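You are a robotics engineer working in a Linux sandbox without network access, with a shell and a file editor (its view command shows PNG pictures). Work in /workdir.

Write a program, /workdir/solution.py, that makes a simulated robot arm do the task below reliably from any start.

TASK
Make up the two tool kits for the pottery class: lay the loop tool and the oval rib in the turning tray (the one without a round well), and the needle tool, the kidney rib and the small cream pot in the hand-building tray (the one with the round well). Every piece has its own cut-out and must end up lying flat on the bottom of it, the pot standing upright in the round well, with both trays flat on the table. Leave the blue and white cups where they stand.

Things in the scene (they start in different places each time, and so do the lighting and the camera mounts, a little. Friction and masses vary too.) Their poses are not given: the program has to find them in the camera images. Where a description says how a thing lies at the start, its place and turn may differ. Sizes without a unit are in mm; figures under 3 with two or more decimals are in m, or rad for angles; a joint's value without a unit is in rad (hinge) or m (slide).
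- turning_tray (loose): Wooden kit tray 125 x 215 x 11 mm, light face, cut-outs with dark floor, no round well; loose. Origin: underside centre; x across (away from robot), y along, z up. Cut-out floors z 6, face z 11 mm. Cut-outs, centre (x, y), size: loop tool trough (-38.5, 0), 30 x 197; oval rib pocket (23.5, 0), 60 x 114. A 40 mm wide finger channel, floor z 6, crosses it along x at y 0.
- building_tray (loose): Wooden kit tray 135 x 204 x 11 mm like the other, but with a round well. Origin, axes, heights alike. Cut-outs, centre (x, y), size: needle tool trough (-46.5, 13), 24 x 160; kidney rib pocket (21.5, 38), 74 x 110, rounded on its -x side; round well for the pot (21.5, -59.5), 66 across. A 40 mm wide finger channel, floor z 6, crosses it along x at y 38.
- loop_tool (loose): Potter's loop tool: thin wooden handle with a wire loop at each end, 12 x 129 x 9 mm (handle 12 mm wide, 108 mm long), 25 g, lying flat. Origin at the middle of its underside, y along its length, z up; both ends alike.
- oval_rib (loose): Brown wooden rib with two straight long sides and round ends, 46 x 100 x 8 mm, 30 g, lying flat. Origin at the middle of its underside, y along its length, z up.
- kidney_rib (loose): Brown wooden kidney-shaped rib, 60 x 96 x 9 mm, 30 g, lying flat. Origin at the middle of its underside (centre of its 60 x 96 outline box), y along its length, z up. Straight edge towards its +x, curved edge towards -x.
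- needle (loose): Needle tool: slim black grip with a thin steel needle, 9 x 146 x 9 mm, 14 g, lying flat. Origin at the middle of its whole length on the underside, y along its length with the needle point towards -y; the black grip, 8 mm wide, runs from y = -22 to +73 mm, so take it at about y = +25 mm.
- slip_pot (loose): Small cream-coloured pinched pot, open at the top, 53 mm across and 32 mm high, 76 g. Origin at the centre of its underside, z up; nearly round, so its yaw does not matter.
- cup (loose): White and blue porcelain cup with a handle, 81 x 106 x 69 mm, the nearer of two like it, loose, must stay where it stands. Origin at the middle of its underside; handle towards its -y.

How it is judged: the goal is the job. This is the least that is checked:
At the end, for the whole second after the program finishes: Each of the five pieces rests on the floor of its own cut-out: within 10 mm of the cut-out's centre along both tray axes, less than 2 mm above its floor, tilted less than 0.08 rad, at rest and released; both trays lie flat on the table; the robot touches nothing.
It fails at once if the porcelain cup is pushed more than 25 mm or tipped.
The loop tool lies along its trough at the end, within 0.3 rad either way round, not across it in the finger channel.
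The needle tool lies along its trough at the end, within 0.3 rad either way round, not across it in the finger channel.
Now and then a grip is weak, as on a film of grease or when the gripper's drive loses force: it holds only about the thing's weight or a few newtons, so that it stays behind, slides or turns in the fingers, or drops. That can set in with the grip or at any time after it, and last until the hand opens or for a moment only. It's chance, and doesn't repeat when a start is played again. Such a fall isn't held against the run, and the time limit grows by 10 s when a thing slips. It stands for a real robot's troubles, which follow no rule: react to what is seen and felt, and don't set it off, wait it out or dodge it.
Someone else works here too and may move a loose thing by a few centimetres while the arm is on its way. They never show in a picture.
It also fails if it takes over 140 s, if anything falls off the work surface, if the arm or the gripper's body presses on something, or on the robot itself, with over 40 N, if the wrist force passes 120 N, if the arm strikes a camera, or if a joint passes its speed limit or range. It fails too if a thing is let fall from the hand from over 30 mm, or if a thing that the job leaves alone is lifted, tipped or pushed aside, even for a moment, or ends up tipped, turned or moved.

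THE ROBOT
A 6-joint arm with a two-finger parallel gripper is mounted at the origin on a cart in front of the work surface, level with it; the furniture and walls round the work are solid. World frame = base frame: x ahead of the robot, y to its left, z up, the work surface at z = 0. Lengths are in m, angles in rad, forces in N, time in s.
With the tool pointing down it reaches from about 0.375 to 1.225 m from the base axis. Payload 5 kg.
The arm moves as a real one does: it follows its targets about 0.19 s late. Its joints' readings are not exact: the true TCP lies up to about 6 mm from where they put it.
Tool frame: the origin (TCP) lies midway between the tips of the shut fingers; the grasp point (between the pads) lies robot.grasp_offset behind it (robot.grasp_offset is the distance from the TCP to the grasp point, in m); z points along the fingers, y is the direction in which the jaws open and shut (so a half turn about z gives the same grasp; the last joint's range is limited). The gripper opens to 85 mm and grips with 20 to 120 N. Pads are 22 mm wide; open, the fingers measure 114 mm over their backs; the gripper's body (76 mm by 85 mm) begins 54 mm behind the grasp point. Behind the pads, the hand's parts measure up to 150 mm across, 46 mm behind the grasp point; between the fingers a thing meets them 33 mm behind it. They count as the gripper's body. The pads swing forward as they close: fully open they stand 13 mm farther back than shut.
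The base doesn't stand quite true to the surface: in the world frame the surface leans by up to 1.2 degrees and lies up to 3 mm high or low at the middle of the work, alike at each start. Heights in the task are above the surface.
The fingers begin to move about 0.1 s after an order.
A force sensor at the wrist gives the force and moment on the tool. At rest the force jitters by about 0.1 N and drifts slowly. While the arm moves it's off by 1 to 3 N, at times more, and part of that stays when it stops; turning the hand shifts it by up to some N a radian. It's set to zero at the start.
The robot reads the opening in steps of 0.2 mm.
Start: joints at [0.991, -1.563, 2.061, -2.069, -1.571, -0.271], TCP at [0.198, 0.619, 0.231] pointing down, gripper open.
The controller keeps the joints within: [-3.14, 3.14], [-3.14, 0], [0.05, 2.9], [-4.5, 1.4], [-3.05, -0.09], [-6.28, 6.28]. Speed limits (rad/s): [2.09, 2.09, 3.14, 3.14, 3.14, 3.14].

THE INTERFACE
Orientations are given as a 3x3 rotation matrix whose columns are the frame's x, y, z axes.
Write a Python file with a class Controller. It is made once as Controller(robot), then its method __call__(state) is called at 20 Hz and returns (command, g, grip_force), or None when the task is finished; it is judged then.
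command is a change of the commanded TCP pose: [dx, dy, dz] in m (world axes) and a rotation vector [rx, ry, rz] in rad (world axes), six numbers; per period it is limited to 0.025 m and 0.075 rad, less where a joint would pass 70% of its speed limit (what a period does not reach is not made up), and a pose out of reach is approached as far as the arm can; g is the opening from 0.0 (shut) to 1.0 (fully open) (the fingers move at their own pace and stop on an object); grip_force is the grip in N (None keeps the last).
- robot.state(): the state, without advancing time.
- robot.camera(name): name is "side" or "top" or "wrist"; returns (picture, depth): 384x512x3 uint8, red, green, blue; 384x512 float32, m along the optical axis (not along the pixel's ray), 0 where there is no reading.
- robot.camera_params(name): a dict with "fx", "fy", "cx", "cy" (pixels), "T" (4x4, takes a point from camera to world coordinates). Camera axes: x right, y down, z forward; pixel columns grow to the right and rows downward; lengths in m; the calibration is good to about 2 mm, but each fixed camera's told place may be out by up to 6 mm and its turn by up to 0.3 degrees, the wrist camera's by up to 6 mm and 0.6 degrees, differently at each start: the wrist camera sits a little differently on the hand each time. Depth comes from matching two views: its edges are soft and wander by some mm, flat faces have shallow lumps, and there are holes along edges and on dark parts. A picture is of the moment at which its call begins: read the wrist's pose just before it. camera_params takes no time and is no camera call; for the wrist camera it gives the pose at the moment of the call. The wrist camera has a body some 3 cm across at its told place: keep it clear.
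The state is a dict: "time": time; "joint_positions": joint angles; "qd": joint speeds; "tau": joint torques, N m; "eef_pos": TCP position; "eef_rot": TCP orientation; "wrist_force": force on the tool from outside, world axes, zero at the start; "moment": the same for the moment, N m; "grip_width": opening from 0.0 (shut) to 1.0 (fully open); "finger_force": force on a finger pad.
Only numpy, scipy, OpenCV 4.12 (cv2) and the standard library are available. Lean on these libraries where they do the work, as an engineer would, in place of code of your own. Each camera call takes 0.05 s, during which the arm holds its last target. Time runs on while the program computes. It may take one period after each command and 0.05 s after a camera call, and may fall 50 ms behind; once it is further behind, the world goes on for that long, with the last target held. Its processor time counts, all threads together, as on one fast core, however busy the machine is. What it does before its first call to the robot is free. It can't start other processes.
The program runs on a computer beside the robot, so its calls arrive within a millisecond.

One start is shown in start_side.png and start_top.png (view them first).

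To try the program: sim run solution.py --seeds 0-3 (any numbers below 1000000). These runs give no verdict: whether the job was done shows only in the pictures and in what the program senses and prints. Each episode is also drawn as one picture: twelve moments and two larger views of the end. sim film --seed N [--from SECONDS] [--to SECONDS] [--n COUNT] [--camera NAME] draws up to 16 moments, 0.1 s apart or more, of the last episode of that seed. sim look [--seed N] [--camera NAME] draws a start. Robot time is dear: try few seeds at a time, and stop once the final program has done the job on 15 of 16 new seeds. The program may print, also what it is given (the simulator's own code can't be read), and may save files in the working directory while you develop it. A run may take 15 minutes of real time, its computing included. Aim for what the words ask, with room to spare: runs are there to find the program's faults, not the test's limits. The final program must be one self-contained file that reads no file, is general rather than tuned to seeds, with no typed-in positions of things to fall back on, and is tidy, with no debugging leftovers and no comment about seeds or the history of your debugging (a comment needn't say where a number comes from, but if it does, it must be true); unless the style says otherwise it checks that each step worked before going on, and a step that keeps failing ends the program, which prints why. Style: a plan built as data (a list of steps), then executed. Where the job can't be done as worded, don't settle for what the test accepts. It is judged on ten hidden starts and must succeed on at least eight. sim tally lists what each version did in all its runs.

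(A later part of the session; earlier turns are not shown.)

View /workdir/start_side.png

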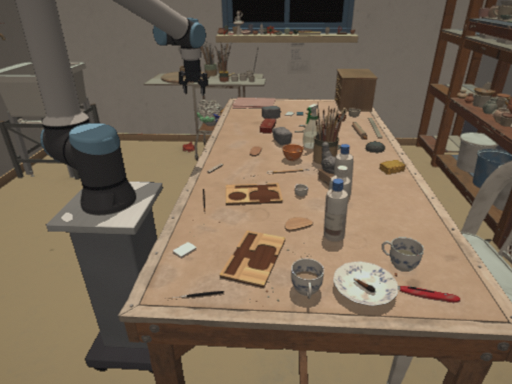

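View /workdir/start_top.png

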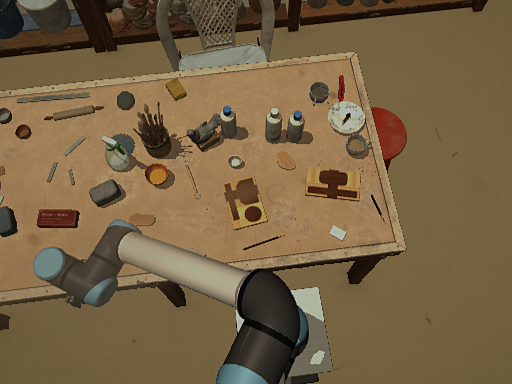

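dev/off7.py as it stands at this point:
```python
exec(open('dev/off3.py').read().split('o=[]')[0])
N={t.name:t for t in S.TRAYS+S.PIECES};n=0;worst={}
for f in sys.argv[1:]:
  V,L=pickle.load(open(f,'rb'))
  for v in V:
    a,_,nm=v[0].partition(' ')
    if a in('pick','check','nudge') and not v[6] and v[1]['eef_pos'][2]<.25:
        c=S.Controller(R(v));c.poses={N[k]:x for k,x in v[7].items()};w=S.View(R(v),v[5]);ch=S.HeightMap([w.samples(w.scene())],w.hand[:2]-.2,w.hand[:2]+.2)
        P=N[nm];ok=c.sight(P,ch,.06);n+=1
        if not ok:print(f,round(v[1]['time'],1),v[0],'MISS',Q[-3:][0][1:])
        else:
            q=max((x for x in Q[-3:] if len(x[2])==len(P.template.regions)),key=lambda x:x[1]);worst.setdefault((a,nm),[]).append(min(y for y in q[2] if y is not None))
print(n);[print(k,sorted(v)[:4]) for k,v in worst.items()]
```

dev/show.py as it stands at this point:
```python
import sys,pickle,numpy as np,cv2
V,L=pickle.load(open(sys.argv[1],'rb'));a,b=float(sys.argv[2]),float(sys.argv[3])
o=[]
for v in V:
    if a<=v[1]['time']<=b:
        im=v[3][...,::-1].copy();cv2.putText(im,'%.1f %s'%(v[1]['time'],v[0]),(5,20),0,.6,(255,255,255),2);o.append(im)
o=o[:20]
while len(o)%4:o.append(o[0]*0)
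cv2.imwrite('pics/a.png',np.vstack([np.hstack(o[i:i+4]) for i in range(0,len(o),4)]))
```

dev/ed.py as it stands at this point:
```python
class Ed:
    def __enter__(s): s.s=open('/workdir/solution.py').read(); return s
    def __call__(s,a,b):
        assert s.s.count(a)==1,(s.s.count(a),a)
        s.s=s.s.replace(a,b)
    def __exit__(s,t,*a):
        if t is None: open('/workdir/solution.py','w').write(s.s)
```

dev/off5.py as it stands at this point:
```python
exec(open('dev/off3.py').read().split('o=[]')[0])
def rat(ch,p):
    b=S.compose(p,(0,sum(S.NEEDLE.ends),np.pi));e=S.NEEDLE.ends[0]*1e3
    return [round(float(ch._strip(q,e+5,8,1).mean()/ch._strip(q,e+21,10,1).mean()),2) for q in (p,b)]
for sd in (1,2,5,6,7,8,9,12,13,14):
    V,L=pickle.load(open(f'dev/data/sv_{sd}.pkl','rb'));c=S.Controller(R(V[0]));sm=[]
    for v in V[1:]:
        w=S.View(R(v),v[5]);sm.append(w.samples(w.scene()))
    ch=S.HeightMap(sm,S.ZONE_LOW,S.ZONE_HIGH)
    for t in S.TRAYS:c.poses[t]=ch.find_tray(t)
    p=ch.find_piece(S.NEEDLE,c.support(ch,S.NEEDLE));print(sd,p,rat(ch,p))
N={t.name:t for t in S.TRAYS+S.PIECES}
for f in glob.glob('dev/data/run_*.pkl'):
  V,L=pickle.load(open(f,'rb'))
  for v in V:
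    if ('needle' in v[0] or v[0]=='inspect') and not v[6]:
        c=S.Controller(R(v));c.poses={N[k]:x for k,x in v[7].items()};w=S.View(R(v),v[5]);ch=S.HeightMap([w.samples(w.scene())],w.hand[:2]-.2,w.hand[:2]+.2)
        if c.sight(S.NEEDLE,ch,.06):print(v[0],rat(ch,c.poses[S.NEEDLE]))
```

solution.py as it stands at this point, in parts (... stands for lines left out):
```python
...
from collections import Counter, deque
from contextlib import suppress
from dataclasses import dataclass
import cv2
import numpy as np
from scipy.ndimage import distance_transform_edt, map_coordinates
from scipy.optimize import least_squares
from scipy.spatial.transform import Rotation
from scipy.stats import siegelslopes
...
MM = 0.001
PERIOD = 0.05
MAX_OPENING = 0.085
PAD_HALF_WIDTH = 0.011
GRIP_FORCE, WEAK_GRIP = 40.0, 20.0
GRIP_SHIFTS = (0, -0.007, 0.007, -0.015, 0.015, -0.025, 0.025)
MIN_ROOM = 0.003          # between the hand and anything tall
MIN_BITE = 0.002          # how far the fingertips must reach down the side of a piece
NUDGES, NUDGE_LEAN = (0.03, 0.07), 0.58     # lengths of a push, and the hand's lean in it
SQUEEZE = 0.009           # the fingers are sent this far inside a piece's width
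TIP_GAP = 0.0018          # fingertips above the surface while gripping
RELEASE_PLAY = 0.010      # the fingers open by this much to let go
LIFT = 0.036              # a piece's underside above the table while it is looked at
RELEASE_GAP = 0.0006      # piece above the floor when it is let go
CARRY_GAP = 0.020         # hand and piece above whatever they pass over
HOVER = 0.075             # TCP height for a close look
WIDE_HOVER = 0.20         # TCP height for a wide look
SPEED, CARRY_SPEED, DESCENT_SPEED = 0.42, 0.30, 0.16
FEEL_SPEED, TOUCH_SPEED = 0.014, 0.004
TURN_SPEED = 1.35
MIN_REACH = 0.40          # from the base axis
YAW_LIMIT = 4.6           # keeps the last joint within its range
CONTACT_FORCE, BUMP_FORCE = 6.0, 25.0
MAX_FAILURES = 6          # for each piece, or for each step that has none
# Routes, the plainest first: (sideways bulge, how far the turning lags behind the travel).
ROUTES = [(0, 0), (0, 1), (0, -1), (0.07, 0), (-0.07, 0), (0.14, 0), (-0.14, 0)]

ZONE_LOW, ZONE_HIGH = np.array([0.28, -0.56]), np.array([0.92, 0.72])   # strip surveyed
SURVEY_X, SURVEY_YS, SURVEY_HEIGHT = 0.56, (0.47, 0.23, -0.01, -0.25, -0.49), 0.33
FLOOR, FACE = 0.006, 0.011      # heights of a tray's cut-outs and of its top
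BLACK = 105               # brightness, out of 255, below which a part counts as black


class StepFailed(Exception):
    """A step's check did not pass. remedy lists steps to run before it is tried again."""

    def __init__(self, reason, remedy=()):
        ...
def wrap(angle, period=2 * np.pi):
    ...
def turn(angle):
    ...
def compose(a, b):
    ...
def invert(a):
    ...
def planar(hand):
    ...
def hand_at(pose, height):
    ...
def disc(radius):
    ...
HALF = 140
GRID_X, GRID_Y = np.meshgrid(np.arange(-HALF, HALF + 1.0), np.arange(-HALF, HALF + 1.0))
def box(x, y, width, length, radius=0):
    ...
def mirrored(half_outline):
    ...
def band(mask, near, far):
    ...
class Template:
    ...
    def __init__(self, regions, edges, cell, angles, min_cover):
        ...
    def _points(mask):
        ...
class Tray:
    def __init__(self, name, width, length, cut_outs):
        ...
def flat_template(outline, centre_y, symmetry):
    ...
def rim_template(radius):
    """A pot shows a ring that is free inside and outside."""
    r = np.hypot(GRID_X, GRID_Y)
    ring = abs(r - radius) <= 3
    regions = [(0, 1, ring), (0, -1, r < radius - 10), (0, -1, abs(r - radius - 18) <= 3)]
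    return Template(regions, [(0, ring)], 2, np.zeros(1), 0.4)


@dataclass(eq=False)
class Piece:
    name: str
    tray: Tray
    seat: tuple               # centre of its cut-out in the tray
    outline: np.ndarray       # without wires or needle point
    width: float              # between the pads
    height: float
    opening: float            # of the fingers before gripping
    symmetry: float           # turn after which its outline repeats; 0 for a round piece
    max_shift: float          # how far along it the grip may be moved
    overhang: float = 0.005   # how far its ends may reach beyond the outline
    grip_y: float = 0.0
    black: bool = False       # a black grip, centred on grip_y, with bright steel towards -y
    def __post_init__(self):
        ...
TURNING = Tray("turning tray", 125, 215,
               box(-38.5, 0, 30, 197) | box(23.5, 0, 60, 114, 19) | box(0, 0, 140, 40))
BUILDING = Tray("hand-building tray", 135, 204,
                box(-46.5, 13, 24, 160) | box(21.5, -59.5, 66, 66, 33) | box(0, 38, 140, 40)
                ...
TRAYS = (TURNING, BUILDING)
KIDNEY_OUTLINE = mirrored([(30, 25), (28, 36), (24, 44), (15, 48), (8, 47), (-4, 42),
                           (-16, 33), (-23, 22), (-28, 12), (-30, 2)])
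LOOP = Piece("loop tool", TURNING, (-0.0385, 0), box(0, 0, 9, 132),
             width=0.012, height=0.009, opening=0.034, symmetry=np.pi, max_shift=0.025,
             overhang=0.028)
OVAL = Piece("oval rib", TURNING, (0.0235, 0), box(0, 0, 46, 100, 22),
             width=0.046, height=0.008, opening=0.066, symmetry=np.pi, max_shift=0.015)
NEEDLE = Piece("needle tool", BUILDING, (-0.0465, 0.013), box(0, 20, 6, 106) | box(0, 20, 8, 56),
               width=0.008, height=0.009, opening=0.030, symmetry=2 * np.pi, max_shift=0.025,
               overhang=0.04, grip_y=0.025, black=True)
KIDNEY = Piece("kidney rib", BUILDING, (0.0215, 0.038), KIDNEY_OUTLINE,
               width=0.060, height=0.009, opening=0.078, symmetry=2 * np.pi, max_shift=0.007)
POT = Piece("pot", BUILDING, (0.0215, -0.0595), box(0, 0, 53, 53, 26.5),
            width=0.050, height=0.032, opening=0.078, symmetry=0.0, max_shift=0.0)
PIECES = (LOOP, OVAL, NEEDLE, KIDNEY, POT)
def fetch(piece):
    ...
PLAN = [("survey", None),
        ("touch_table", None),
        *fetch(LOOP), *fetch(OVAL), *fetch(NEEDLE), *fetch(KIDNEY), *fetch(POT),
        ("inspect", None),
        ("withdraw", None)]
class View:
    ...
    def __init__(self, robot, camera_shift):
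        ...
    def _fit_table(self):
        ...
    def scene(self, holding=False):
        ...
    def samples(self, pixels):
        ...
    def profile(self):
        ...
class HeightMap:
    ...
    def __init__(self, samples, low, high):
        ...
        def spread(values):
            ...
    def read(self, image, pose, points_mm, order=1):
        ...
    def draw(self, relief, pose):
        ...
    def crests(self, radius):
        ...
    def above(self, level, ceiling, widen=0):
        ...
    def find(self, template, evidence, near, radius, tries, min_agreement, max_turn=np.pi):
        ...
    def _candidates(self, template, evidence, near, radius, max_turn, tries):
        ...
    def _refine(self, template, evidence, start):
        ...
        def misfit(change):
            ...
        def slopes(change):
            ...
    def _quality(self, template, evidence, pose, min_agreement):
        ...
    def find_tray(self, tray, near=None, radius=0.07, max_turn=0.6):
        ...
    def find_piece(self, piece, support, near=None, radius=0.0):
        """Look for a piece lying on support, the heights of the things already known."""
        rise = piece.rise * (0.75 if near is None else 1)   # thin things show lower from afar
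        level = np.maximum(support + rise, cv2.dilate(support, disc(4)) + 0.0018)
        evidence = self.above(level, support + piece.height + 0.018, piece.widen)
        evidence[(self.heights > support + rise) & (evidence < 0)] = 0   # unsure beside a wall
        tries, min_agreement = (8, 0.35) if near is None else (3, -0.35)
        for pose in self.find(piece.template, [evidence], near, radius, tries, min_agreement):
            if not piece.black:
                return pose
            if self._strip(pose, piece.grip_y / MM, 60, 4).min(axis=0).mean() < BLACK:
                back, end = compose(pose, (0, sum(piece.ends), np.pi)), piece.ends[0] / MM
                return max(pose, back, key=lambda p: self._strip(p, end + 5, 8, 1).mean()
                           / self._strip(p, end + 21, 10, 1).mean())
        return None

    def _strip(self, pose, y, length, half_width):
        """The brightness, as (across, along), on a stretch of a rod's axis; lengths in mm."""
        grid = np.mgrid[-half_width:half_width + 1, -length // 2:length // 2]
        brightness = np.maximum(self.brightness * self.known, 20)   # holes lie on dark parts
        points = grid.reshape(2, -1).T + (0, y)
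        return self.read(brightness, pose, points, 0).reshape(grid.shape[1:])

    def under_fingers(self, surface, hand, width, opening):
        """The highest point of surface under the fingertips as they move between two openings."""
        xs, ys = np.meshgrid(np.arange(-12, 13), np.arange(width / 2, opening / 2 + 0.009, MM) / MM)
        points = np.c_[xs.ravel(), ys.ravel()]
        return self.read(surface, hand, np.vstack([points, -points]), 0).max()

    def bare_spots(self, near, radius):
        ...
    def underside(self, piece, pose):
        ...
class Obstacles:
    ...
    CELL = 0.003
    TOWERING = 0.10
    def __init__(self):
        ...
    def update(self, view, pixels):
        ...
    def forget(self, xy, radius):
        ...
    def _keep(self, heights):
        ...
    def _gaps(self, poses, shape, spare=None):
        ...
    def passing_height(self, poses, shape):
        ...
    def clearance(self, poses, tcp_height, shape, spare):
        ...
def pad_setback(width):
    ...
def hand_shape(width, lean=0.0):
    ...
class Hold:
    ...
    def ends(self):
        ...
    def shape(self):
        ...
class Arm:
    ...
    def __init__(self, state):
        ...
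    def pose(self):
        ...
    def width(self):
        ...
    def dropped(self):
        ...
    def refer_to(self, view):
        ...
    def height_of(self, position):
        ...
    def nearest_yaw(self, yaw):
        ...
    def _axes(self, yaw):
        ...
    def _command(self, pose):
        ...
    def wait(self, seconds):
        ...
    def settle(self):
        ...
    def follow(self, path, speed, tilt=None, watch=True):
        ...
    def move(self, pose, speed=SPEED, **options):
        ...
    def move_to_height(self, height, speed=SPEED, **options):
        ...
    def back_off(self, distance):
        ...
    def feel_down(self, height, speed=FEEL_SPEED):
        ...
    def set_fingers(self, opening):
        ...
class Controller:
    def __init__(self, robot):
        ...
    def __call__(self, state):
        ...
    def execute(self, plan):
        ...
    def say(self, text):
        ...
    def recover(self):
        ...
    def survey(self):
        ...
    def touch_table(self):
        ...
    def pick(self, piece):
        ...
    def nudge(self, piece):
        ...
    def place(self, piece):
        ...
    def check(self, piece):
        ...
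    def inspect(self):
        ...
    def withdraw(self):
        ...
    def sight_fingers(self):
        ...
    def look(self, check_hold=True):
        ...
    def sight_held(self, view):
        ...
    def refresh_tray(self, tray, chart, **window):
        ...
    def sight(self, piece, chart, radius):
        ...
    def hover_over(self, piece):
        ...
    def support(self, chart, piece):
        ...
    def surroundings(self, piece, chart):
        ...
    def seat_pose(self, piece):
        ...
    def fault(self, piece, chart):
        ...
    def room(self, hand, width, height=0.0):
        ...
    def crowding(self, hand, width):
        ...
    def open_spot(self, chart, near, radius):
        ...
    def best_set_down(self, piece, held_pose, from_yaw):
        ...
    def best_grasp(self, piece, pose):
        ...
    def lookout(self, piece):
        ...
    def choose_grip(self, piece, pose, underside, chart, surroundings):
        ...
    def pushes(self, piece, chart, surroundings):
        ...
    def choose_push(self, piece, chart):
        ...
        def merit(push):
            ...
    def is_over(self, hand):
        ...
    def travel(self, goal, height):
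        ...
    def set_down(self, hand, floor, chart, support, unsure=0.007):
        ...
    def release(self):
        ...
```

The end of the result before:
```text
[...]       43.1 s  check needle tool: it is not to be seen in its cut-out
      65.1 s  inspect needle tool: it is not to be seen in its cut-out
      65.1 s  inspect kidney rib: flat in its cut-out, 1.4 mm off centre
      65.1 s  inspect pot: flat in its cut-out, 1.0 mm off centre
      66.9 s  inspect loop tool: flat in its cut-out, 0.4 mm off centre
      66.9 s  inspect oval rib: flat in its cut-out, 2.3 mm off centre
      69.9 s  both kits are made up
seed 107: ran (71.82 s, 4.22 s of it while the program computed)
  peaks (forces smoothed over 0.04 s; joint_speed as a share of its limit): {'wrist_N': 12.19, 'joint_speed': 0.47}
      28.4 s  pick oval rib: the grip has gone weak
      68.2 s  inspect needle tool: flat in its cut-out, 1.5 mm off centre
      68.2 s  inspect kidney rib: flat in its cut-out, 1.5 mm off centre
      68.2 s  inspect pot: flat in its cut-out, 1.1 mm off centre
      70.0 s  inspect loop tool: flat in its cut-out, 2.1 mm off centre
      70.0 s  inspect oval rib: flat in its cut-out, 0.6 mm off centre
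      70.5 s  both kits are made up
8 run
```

```bash
cd /workdir; cat solution.py dev/tail.py > dev/dbg.py; sim run dev/dbg.py --seeds 103,106 | cut -c1-150 | grep 'seed\|needle\|pkl\|peaks' | grep -v 'survey done'; python3 dev/off7.py dev/data/run_*
```

```text
seed 103: ran (73.18 s, 4.23 s of it while the program computed)
  peaks (forces smoothed over 0.04 s; joint_speed as a share of its limit): {'wrist_N': 18.24, 'joint_speed': 0.53}; upsets: ['loop_tool was moved 18 
      36.0 s     grip needle tool at [0.6946 0.1554 1.7883] tips 1.8 open 30 under 0.0 clear 34
      39.1 s     held needle tool moved 0.0 pitch 0.00 th 1.8 w=7.5 F=41
      42.2 s     held needle tool moved 0.0 pitch 0.00 th 1.8 w=7.5 F=41
      44.8 s     check needle tool needle tool off [ 0.3 -1.6 -0.2] rest [0.    0.008 5.64 ]
      69.3 s     inspect needle tool off [ 0.3  0.5 -0.4] rest [0.    0.011 5.525]
      69.3 s  inspect needle tool: flat in its cut-out, 0.5 mm off centre
    /workdir/dev/data/run_174858.pkl
seed 106: ran (74.88 s, 4.08 s of it while the program computed)
  peaks (forces smoothed over 0.04 s; joint_speed as a share of its limit): {'wrist_N': 15.6, 'joint_speed': 0.59}
      34.2 s     grip needle tool at [ 0.6732 -0.1048  1.5483] tips 1.8 open 30 under 0.0 clear 32
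      37.5 s     held needle tool moved 0.0 pitch 0.00 th 1.8 w=7.5 F=41
      40.2 s     held needle tool moved 0.0 pitch 0.00 th 1.8 w=7.5 F=41
      42.7 s  check needle tool: it is not to be seen in its cut-out
      68.7 s  inspect needle tool: it is not to be seen in its cut-out
    /workdir/dev/data/run_174978.pkl
seed 103 drawn, picture: /workdir/pics/film_44_103.png
seed 106 drawn, picture: /workdir/pics/film_44_106.png
dev/data/run_174978.pkl 42.7 check needle tool MISS (1.0, [1.0, 1.0, 1.0, 1.0, 1.0, 1.0, 1.0, 1.0, 1.0, 1.0, 1.0])
26
('pick', 'loop tool') [1.0, 1.0, 1.0]
('check', 'loop tool') [1.0, 1.0]
('pick', 'oval rib') [1.0, 1.0, 1.0]
('check', 'oval rib') [1.0, 1.0]
('pick', 'needle tool') [1.0, 1.0, 1.0, 1.0]
('check', 'needle tool') [1.0]
('pick', 'kidney rib') [1.0, 1.0]
('check', 'kidney rib') [1.0, 1.0]
('pick', 'pot') [0.7, 0.8, 0.8, 0.8]
('check', 'pot') [0.9, 0.9]
```

```bash
cd /workdir; python3 dev/show.py dev/data/run_174978.pkl 34 44
```

View /workdir/pics/a.png

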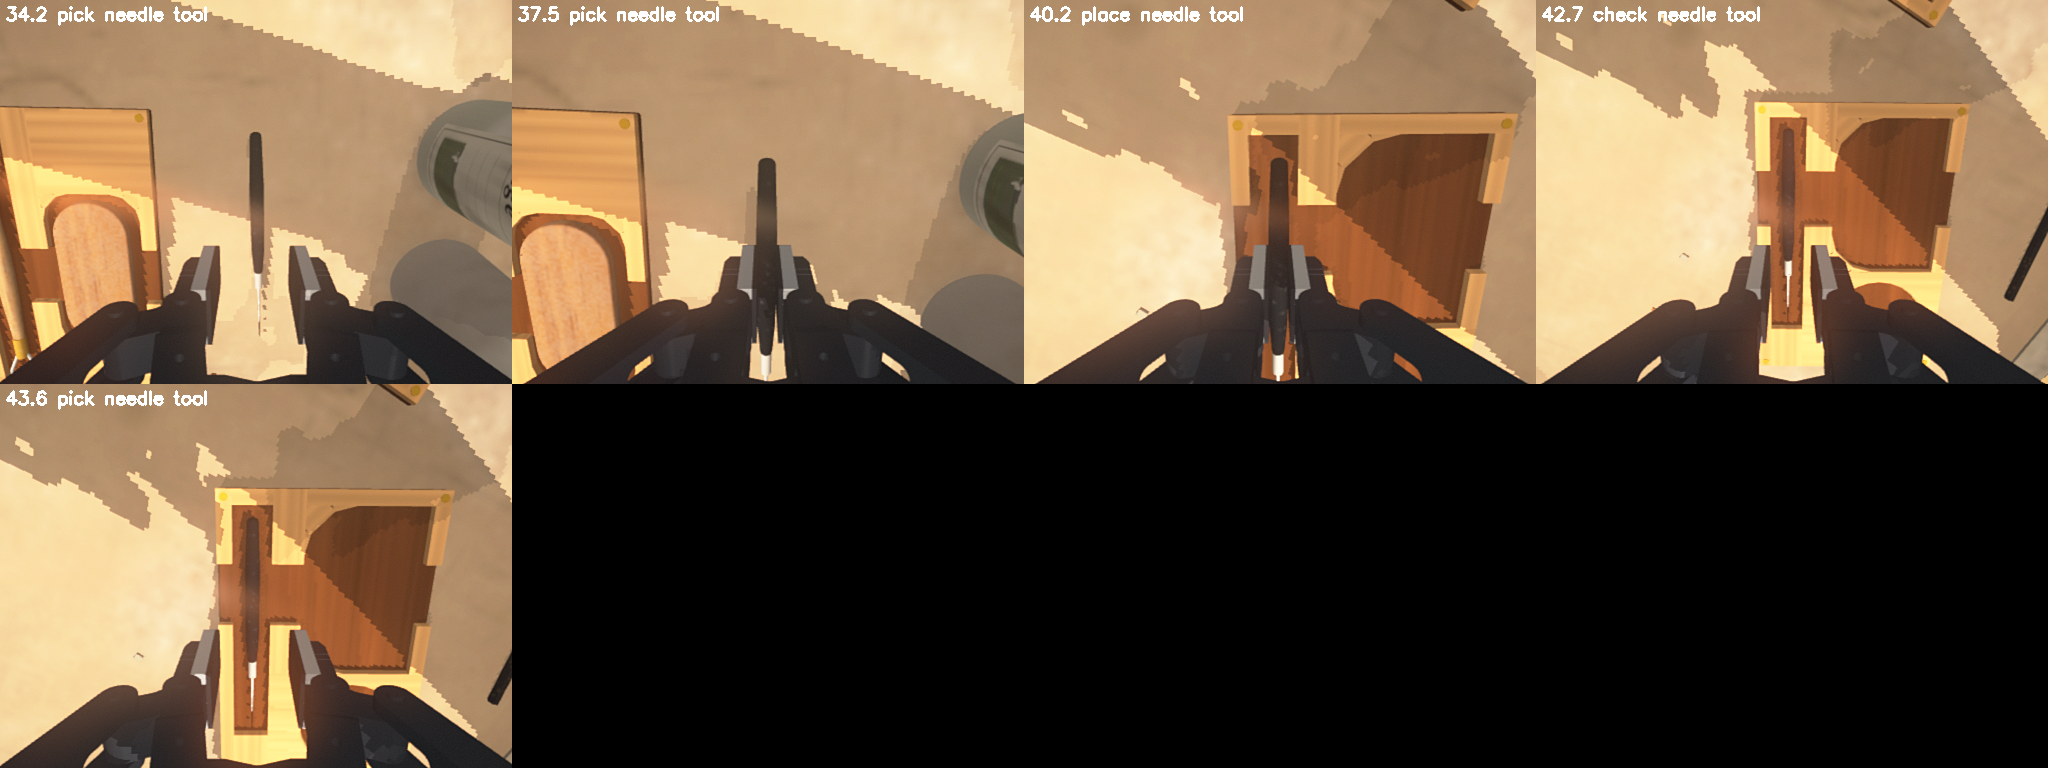

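```bash
cd /workdir/dev; python3 - <<'E'
from ed import Ed
with Ed() as r:
    s=r.s;a=s.index('            if self._strip(pose');b=s.index('    def under_fingers')
    r.s=s[:a]+'''            ways_round = pose, compose(pose, (0, sum(piece.ends), np.pi))
            contrasts = [self._end_contrast(piece, way) for way in ways_round]
            if max(contrasts) > STEEL_CONTRAST:
                return ways_round[np.argmax(contrasts)]
        return None

    def _end_contrast(self, piece, pose):
        """How much brighter a rod's -y end is than the stretch next to it."""
        brightness = np.maximum(self.brightness * self.known, 20)   # holes lie on dark parts
        patch = np.mgrid[-1:2, 0:9].reshape(2, -1).T + (0, piece.ends[0] / MM)
        end, beside = (self.read(brightness, pose, patch + (0, y), 0).mean() for y in (1, 16))
        return end / beside

'''+s[b:]
    r('''BLACK = 105               # brightness, out of 255, below which a part counts as black''','''STEEL_CONTRAST = 1.25     # least ratio of brightness between the needle's steel and its grip''')
    r("a black grip, centred on grip_y, with bright","a black grip with bright")
E
cd ..; cat > dev/off5.py <<'E'
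exec(open('dev/off3.py').read().split('o=[]')[0])
def rat(ch,p): return [round(float(ch._end_contrast(S.NEEDLE,q)),1) for q in (p,S.compose(p,(0,sum(S.NEEDLE.ends),np.pi)))]
for f in [f'dev/data/sv_{sd}.pkl' for sd in (1,2,5,6,7,8,9,12,13,14)]+glob.glob('dev/data/run_*.pkl'):
    V,L=pickle.load(open(f,'rb'));c=S.Controller(R(V[0]));sm=[]
    for v in V[1:6]:
        w=S.View(R(v),v[5]);sm.append(w.samples(w.scene()))
    ch=S.HeightMap(sm,S.ZONE_LOW,S.ZONE_HIGH)
    for t in S.TRAYS:c.poses[t]=ch.find_tray(t)
    p=ch.find_piece(S.NEEDLE,c.support(ch,S.NEEDLE));print(p,rat(ch,p))
N={t.name:t for t in S.TRAYS+S.PIECES}
for f in glob.glob('dev/data/run_*.pkl'):
  V,L=pickle.load(open(f,'rb'))
  for v in V:
    if ('needle' in v[0] or v[0]=='inspect') and not v[6]:
        c=S.Controller(R(v));c.poses={N[k]:x for k,x in v[7].items()};w=S.View(R(v),v[5]);ch=S.HeightMap([w.samples(w.scene())],w.hand[:2]-.2,w.hand[:2]+.2)
        print(v[0],c.sight(S.NEEDLE,ch,.06) and rat(ch,c.poses[S.NEEDLE]))
E
python3 dev/off5.py; awk 'length>100' solution.py;  sim run solution.py --seeds 200-207 | grep -v 'printed\|flat in its'
```

```text
[ 0.634 -0.346  4.411] [2.9, 1.0]
[ 0.688 -0.153  3.361] [5.6, 1.3]
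[ 0.636 -0.102  0.76 ] [4.1, 1.4]
[0.539 0.378 2.504] [6.7, 1.7]
[0.565 0.328 7.584] [7.8, 1.5]
[ 0.51  -0.324  7.368] [6.5, 2.1]
[ 0.63  -0.183  6.016] [2.6, 1.1]
[0.549 0.299 1.365] [6.5, 1.5]
[0.499 0.442 5.395] [3.5, 1.0]
[0.467 0.462 1.107] [2.9, 1.4]
[0.692 0.179 3.326] [3.0, 1.1]
[ 0.672 -0.13   6.237] [2.8, 1.1]
pick needle tool [2.7, 1.0]
check needle tool [2.3, 1.0]
inspect [2.4, 1.1]
inspect False
pick needle tool [2.2, 1.0]
check needle tool [2.5, 1.0]
pick needle tool [2.3, 1.0]
inspect [1.8, 1.0]
inspect False
pick needle tool [2.3, 1.0]
seed 200: ran (65.77 s, 4.12 s of it while the program computed)
  peaks (forces smoothed over 0.04 s; joint_speed as a share of its limit): {'wrist_N': 17.65, 'joint_speed': 0.62}
      64.5 s  both kits are made up
seed 201: ran (88.76 s, 4.76 s of it while the program computed)
  peaks (forces smoothed over 0.04 s; joint_speed as a share of its limit): {'wrist_N': 19.78, 'joint_speed': 0.59}
      15.2 s  pick loop tool: there is no room for the hand
      50.6 s  pick needle tool: the grip has gone weak
      87.5 s  both kits are made up
seed 202: ran (67.24 s, 4.14 s of it while the program computed)
  peaks (forces smoothed over 0.04 s; joint_speed as a share of its limit): {'wrist_N': 16.45, 'joint_speed': 0.53}
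      65.9 s  both kits are made up
seed 203: ran (72.05 s, 4.35 s of it while the program computed)
  peaks (forces smoothed over 0.04 s; joint_speed as a share of its limit): {'wrist_N': 23.09, 'joint_speed': 0.52}; upsets: ['loop_tool was moved 23 mm at 9.3 s']
      36.8 s  pick needle tool: the grip has gone weak
      70.8 s  both kits are made up
seed 204: ran (64.74 s, 4.04 s of it while the program computed)
  peaks (forces smoothed over 0.04 s; joint_speed as a share of its limit): {'wrist_N': 20.95, 'joint_speed': 0.46}
      63.4 s  both kits are made up
seed 205: ran (67.02 s, 4.07 s of it while the program computed)
  peaks (forces smoothed over 0.04 s; joint_speed as a share of its limit): {'wrist_N': 28.58, 'joint_speed': 0.57}; upsets: ['loop_tool was moved 21 mm at 9.1 s']
      65.7 s  both kits are made up
seed 206: ran (68.02 s, 4.02 s of it while the program computed)
  peaks (forces smoothed over 0.04 s; joint_speed as a share of its limit): {'wrist_N': 19.05, 'joint_speed': 0.42}; upsets: ['loop_tool was moved 22 mm at 9.5 s']
      66.7 s  both kits are made up
seed 207: ran (69.54 s, 4.19 s of it while the program computed)
  peaks (forces smoothed over 0.04 s; joint_speed as a share of its limit): {'wrist_N': 13.41, 'joint_speed': 0.56}; upsets: ['loop_tool was moved 16 mm at 9.7 s']
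      68.2 s  both kits are made up
seed 200 drawn, picture: /workdir/pics/film_52_200.png
seed 201 drawn, picture: /workdir/pics/film_52_201.png
seed 202 drawn, picture: /workdir/pics/film_52_202.png
seed 203 drawn, picture: /workdir/pics/film_52_203.png
seed 204 drawn, picture: /workdir/pics/film_52_204.png
seed 205 drawn, picture: /workdir/pics/film_52_205.png
seed 206 drawn, picture: /workdir/pics/film_52_206.png
seed 207 drawn, picture: /workdir/pics/film_52_207.png
8 run
/workdir/solution.py:451: RuntimeWarning: invalid value encountered in scalar divide
  return end / beside
```

```bash
cd /workdir; sim film --seed 201 --from 17.5 --to 24.25 --n 16 --camera wrist; cat > dev/ends.py <<'E'
import sys,cv2,numpy as np,glob,os
o=[]
for s in sys.argv[1:]:
    a=cv2.imread(max(glob.glob(f'pics/film_*_{s}.png'),key=os.path.getmtime));w=a[675:1125,:600];t=cv2.resize(a[775:1000,750:1100],(700,450),interpolation=cv2.INTER_CUBIC)
    x=cv2.resize(np.hstack([w,t]),None,fx=.75,fy=.75,interpolation=cv2.INTER_AREA);cv2.putText(x,s,(5,40),0,.8,(0,0,255),2);o.append(x)
cv2.imwrite('pics/a.png',np.vstack([np.hstack(o[i:i+2]) for i in range(0,len(o),2)]))
E
python3 dev/ends.py 200 201 202 203 204 205 206 207; cp $(ls -t pics/part_*_201.png | head -1) pics/b.png
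```

View /workdir/pics/a.png

View /workdir/pics/b.png

```text
picture: /workdir/pics/part_4_201.png
```

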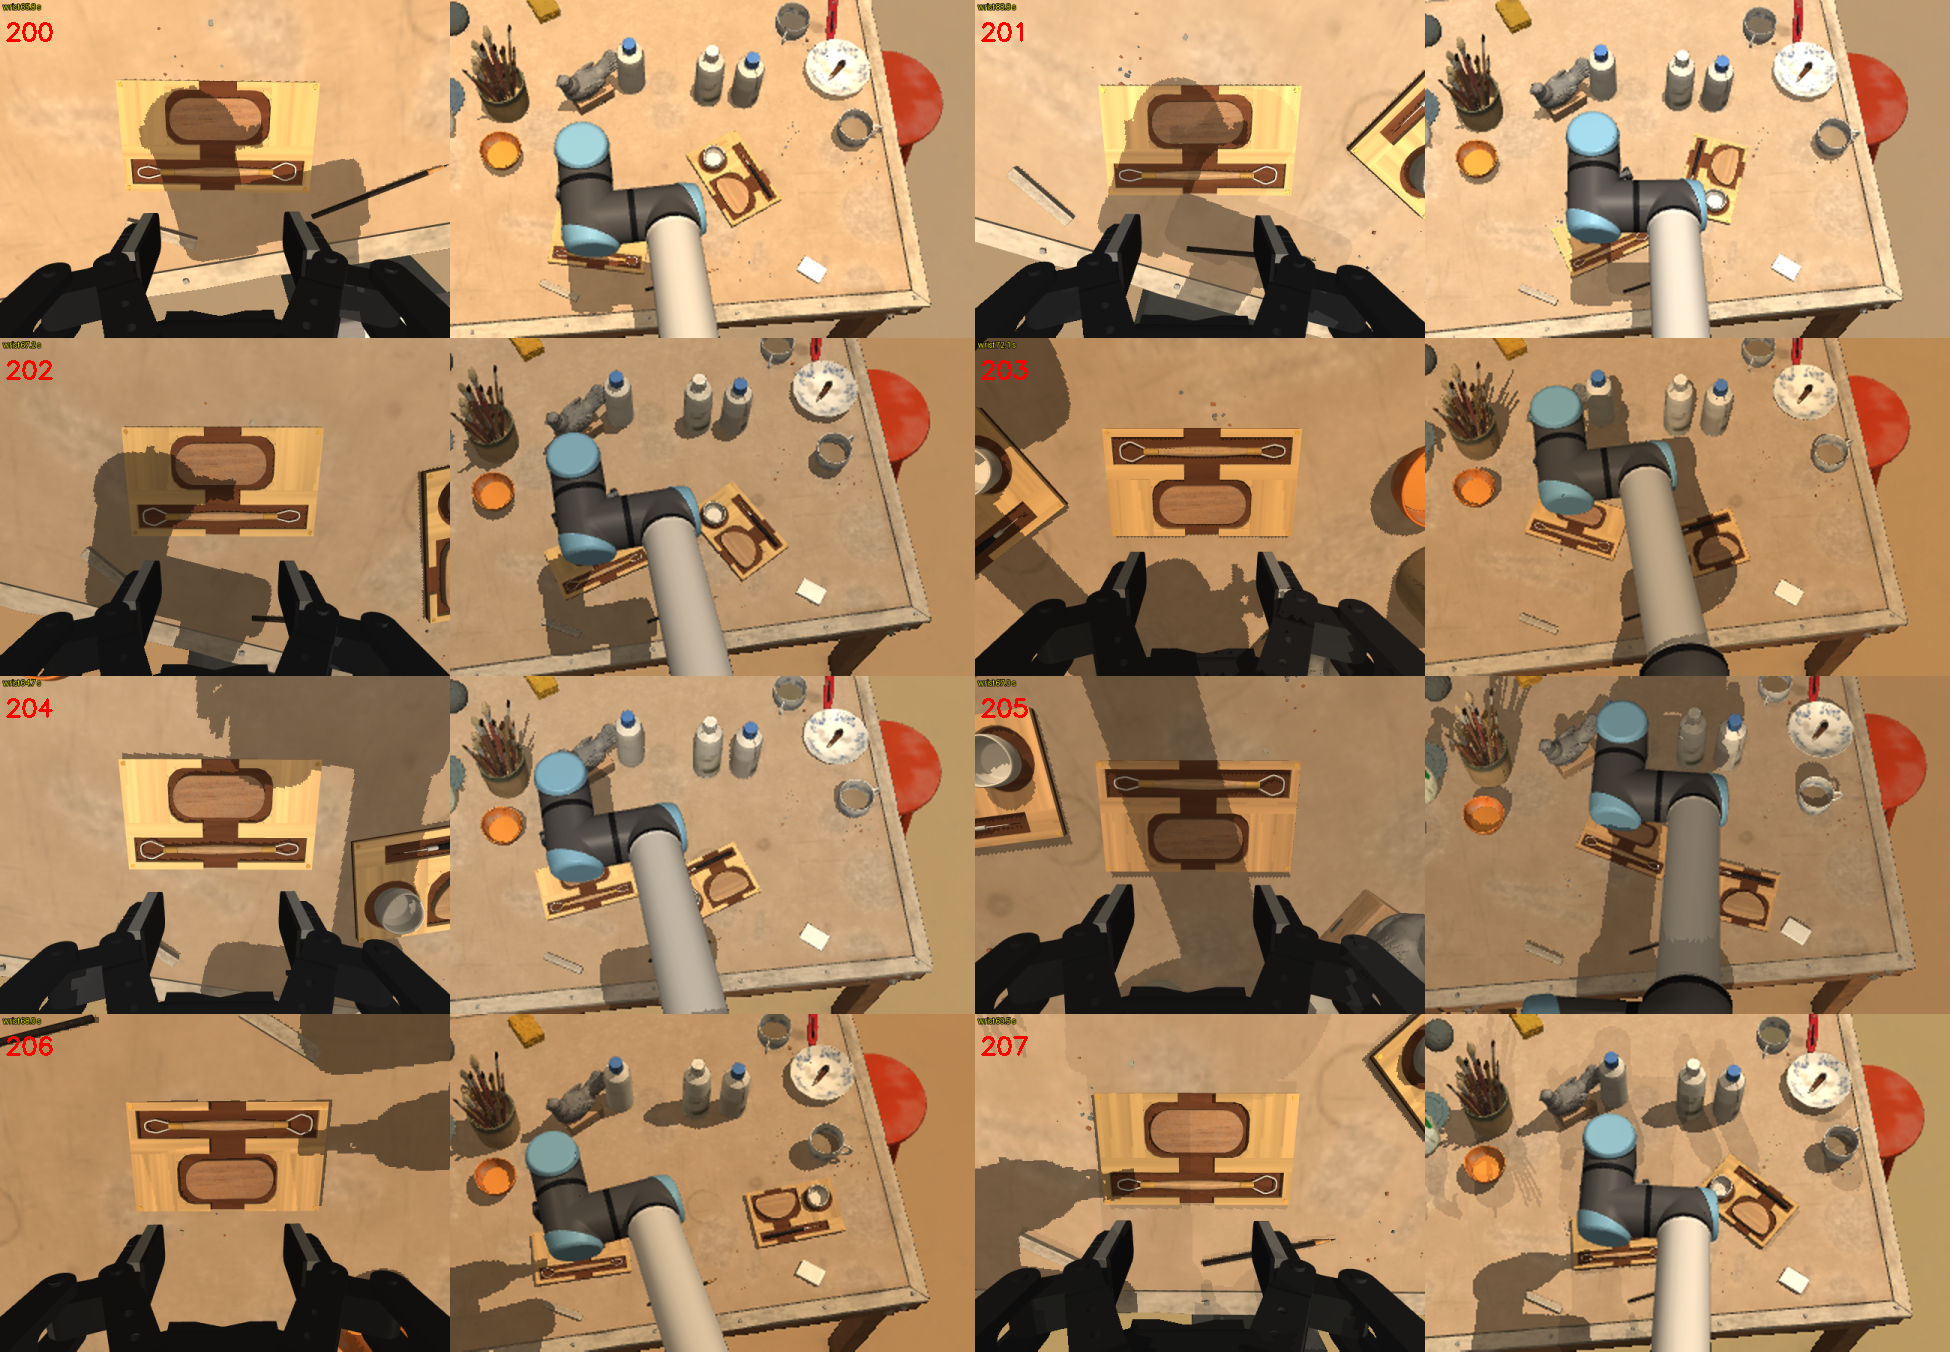

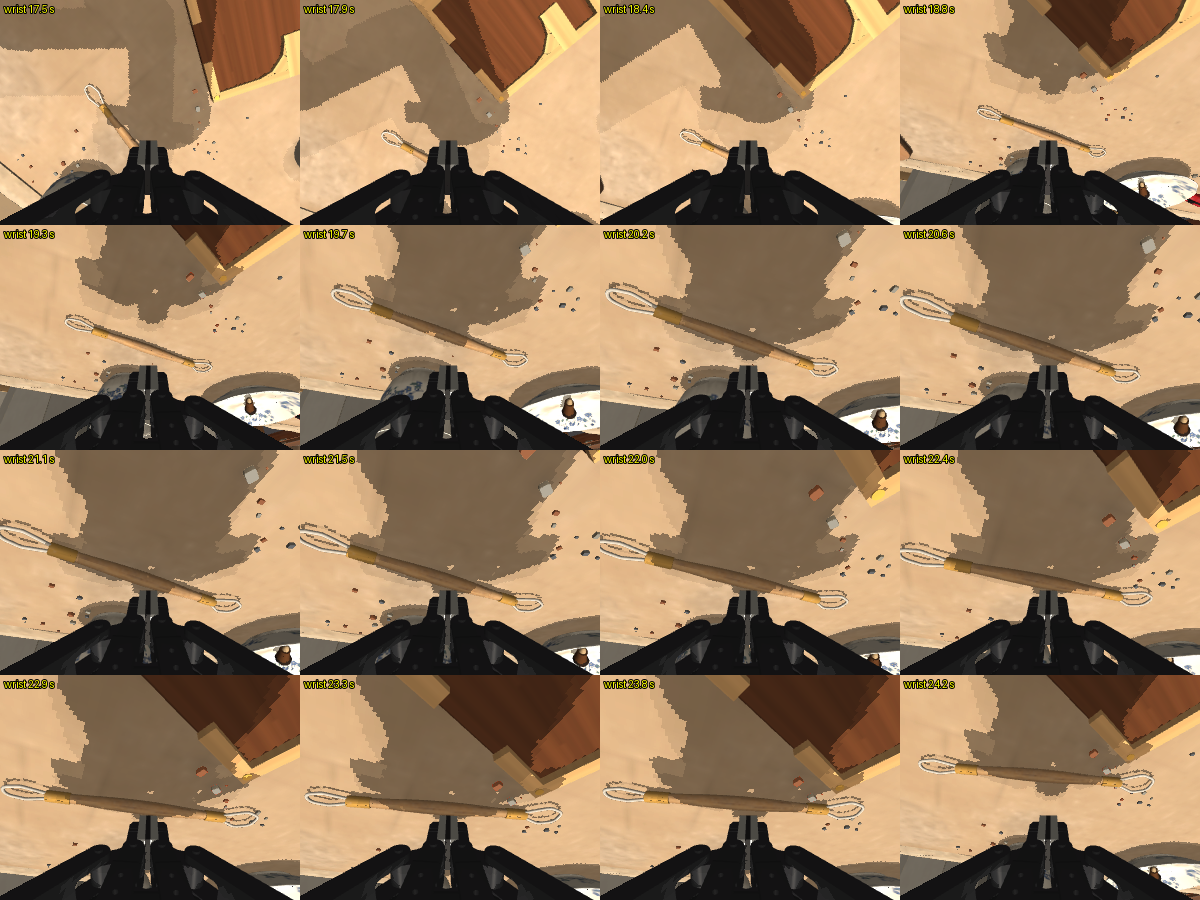

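```bash
cd /workdir; sim run solution.py --seeds 208-215 > dev/final.txt; grep -v 'printed\|flat in its\|drawn' dev/final.txt; grep -o '[0-9.]* mm off centre' dev/final.txt | sort -n | sed -n '1p;$p;$='; python3 dev/ends.py 208 209 210 211 212 213 214 215; sim tally | tail -30
```

View /workdir/pics/a.png

```text
seed 208: ran (83.19 s, 4.59 s of it while the program computed)
  peaks (forces smoothed over 0.04 s; joint_speed as a share of its limit): {'wrist_N': 18.98, 'joint_speed': 0.56}
      46.2 s  pick kidney rib: there is no room for the hand
      81.9 s  both kits are made up
seed 209: ran (73.43 s, 4.08 s of it while the program computed)
  peaks (forces smoothed over 0.04 s; joint_speed as a share of its limit): {'wrist_N': 17.31, 'joint_speed': 0.49}
      37.6 s  pick needle tool: the grip has gone weak
      72.1 s  both kits are made up
seed 210: ran (65.13 s, 3.92 s of it while the program computed)
  peaks (forces smoothed over 0.04 s; joint_speed as a share of its limit): {'wrist_N': 13.36, 'joint_speed': 0.6}; upsets: ['loop_tool was moved 23 mm at 9.3 s']
      63.8 s  both kits are made up
seed 211: ran (66.71 s, 4.11 s of it while the program computed)
  peaks (forces smoothed over 0.04 s; joint_speed as a share of its limit): {'wrist_N': 17.52, 'joint_speed': 0.55}; upsets: ['loop_tool was moved 22 mm at 10.7 s']
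      65.4 s  both kits are made up
seed 212: ran (64.47 s, 4.02 s of it while the program computed)
  peaks (forces smoothed over 0.04 s; joint_speed as a share of its limit): {'wrist_N': 11.91, 'joint_speed': 0.63}
      63.2 s  both kits are made up
seed 213: ran (68.59 s, 3.94 s of it while the program computed)
  peaks (forces smoothed over 0.04 s; joint_speed as a share of its limit): {'wrist_N': 20.04, 'joint_speed': 0.48}
      67.3 s  both kits are made up
seed 214: ran (70.96 s, 4.16 s of it while the program computed)
  peaks (forces smoothed over 0.04 s; joint_speed as a share of its limit): {'wrist_N': 11.42, 'joint_speed': 0.63}; upsets: ['loop_tool was moved 24 mm at 9.9 s']
      69.7 s  both kits are made up
seed 215: ran (69.72 s, 4.32 s of it while the program computed)
  peaks (forces smoothed over 0.04 s; joint_speed as a share of its limit): {'wrist_N': 12.55, 'joint_speed': 0.56}; upsets: ['loop_tool was moved 25 mm at 9.9 s']
      68.4 s  both kits are made up
8 run
0.1 mm off centre
2.5 mm off centre
40
version 1, dev/probe0.py: 1 runs, on seeds 0; peak wrist force 0 N, highest fall 0 mm, largest shift of a thing to be left alone 0 mm
version 2, dev/probe1.py: 1 runs, on seeds 0; peak wrist force 73 N, highest fall 0 mm, largest shift of a thing to be left alone 0 mm
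version 3, dev/dbg.py: 1 runs, on seeds 0; peak wrist force 14 N, highest fall 0 mm, largest shift of a thing to be left alone 0 mm
version 4, dev/dbg.py: 4 runs, on seeds 1-4; peak wrist force 34 N, highest fall 1 mm, largest shift of a thing to be left alone 0 mm
version 5, dev/sv.py: 12 runs, on seeds 1-2,5-14; peak wrist force 2 N, highest fall 0 mm, largest shift of a thing to be left alone 0 mm
version 6, dev/dbg.py: 4 runs, on seeds 1-2,6,14; peak wrist force 38 N, highest fall 14 mm, largest shift of a thing to be left alone 0 mm
version 7, dev/dbg.py: 4 runs, on seeds 1,6,8,12; peak wrist force 18 N, highest fall 2 mm, largest shift of a thing to be left alone 0 mm
version 8, dev/dbg.py: 4 runs, on seeds 20-23; peak wrist force 26 N, highest fall 17 mm, largest shift of a thing to be left alone 0 mm
version 9, dev/dbg.py: 3 runs, on seeds 23-25; peak wrist force 23 N, highest fall 4 mm, largest shift of a thing to be left alone 0 mm
version 10, solution.py: 8 runs, on seeds 100-107; peak wrist force 31 N, highest fall 4 mm, largest shift of a thing to be left alone 0 mm
version 11, dev/dbg.py: 2 runs, on seeds 103,106; peak wrist force 18 N, highest fall 0 mm, largest shift of a thing to be left alone 0 mm
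version 12, solution.py as it stands: 16 runs, on seeds 200-215; peak wrist force 29 N, highest fall 0 mm, largest shift of a thing to be left alone 0 mm
```

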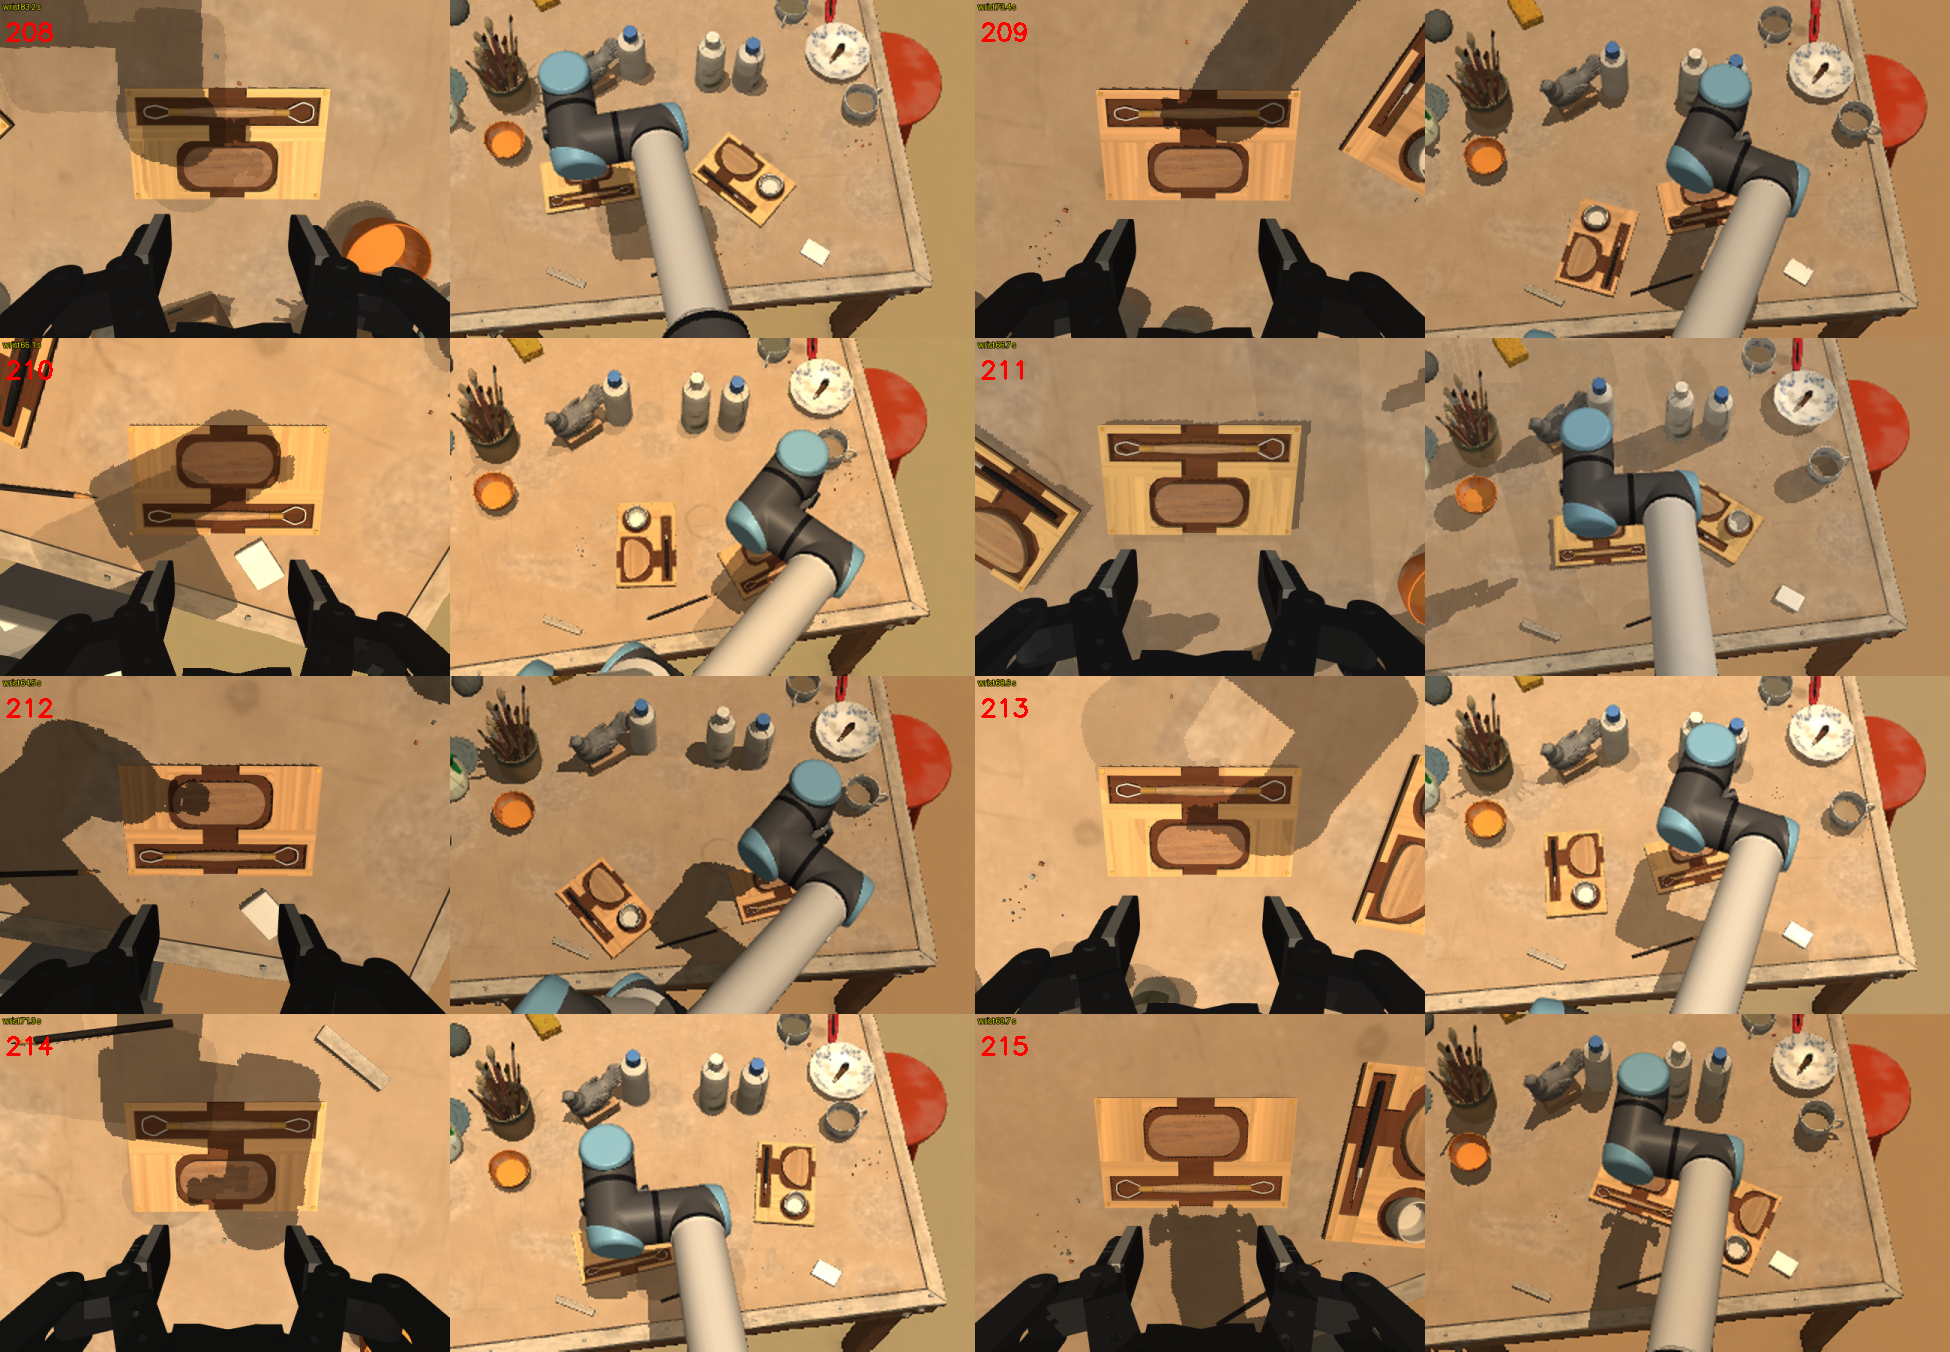

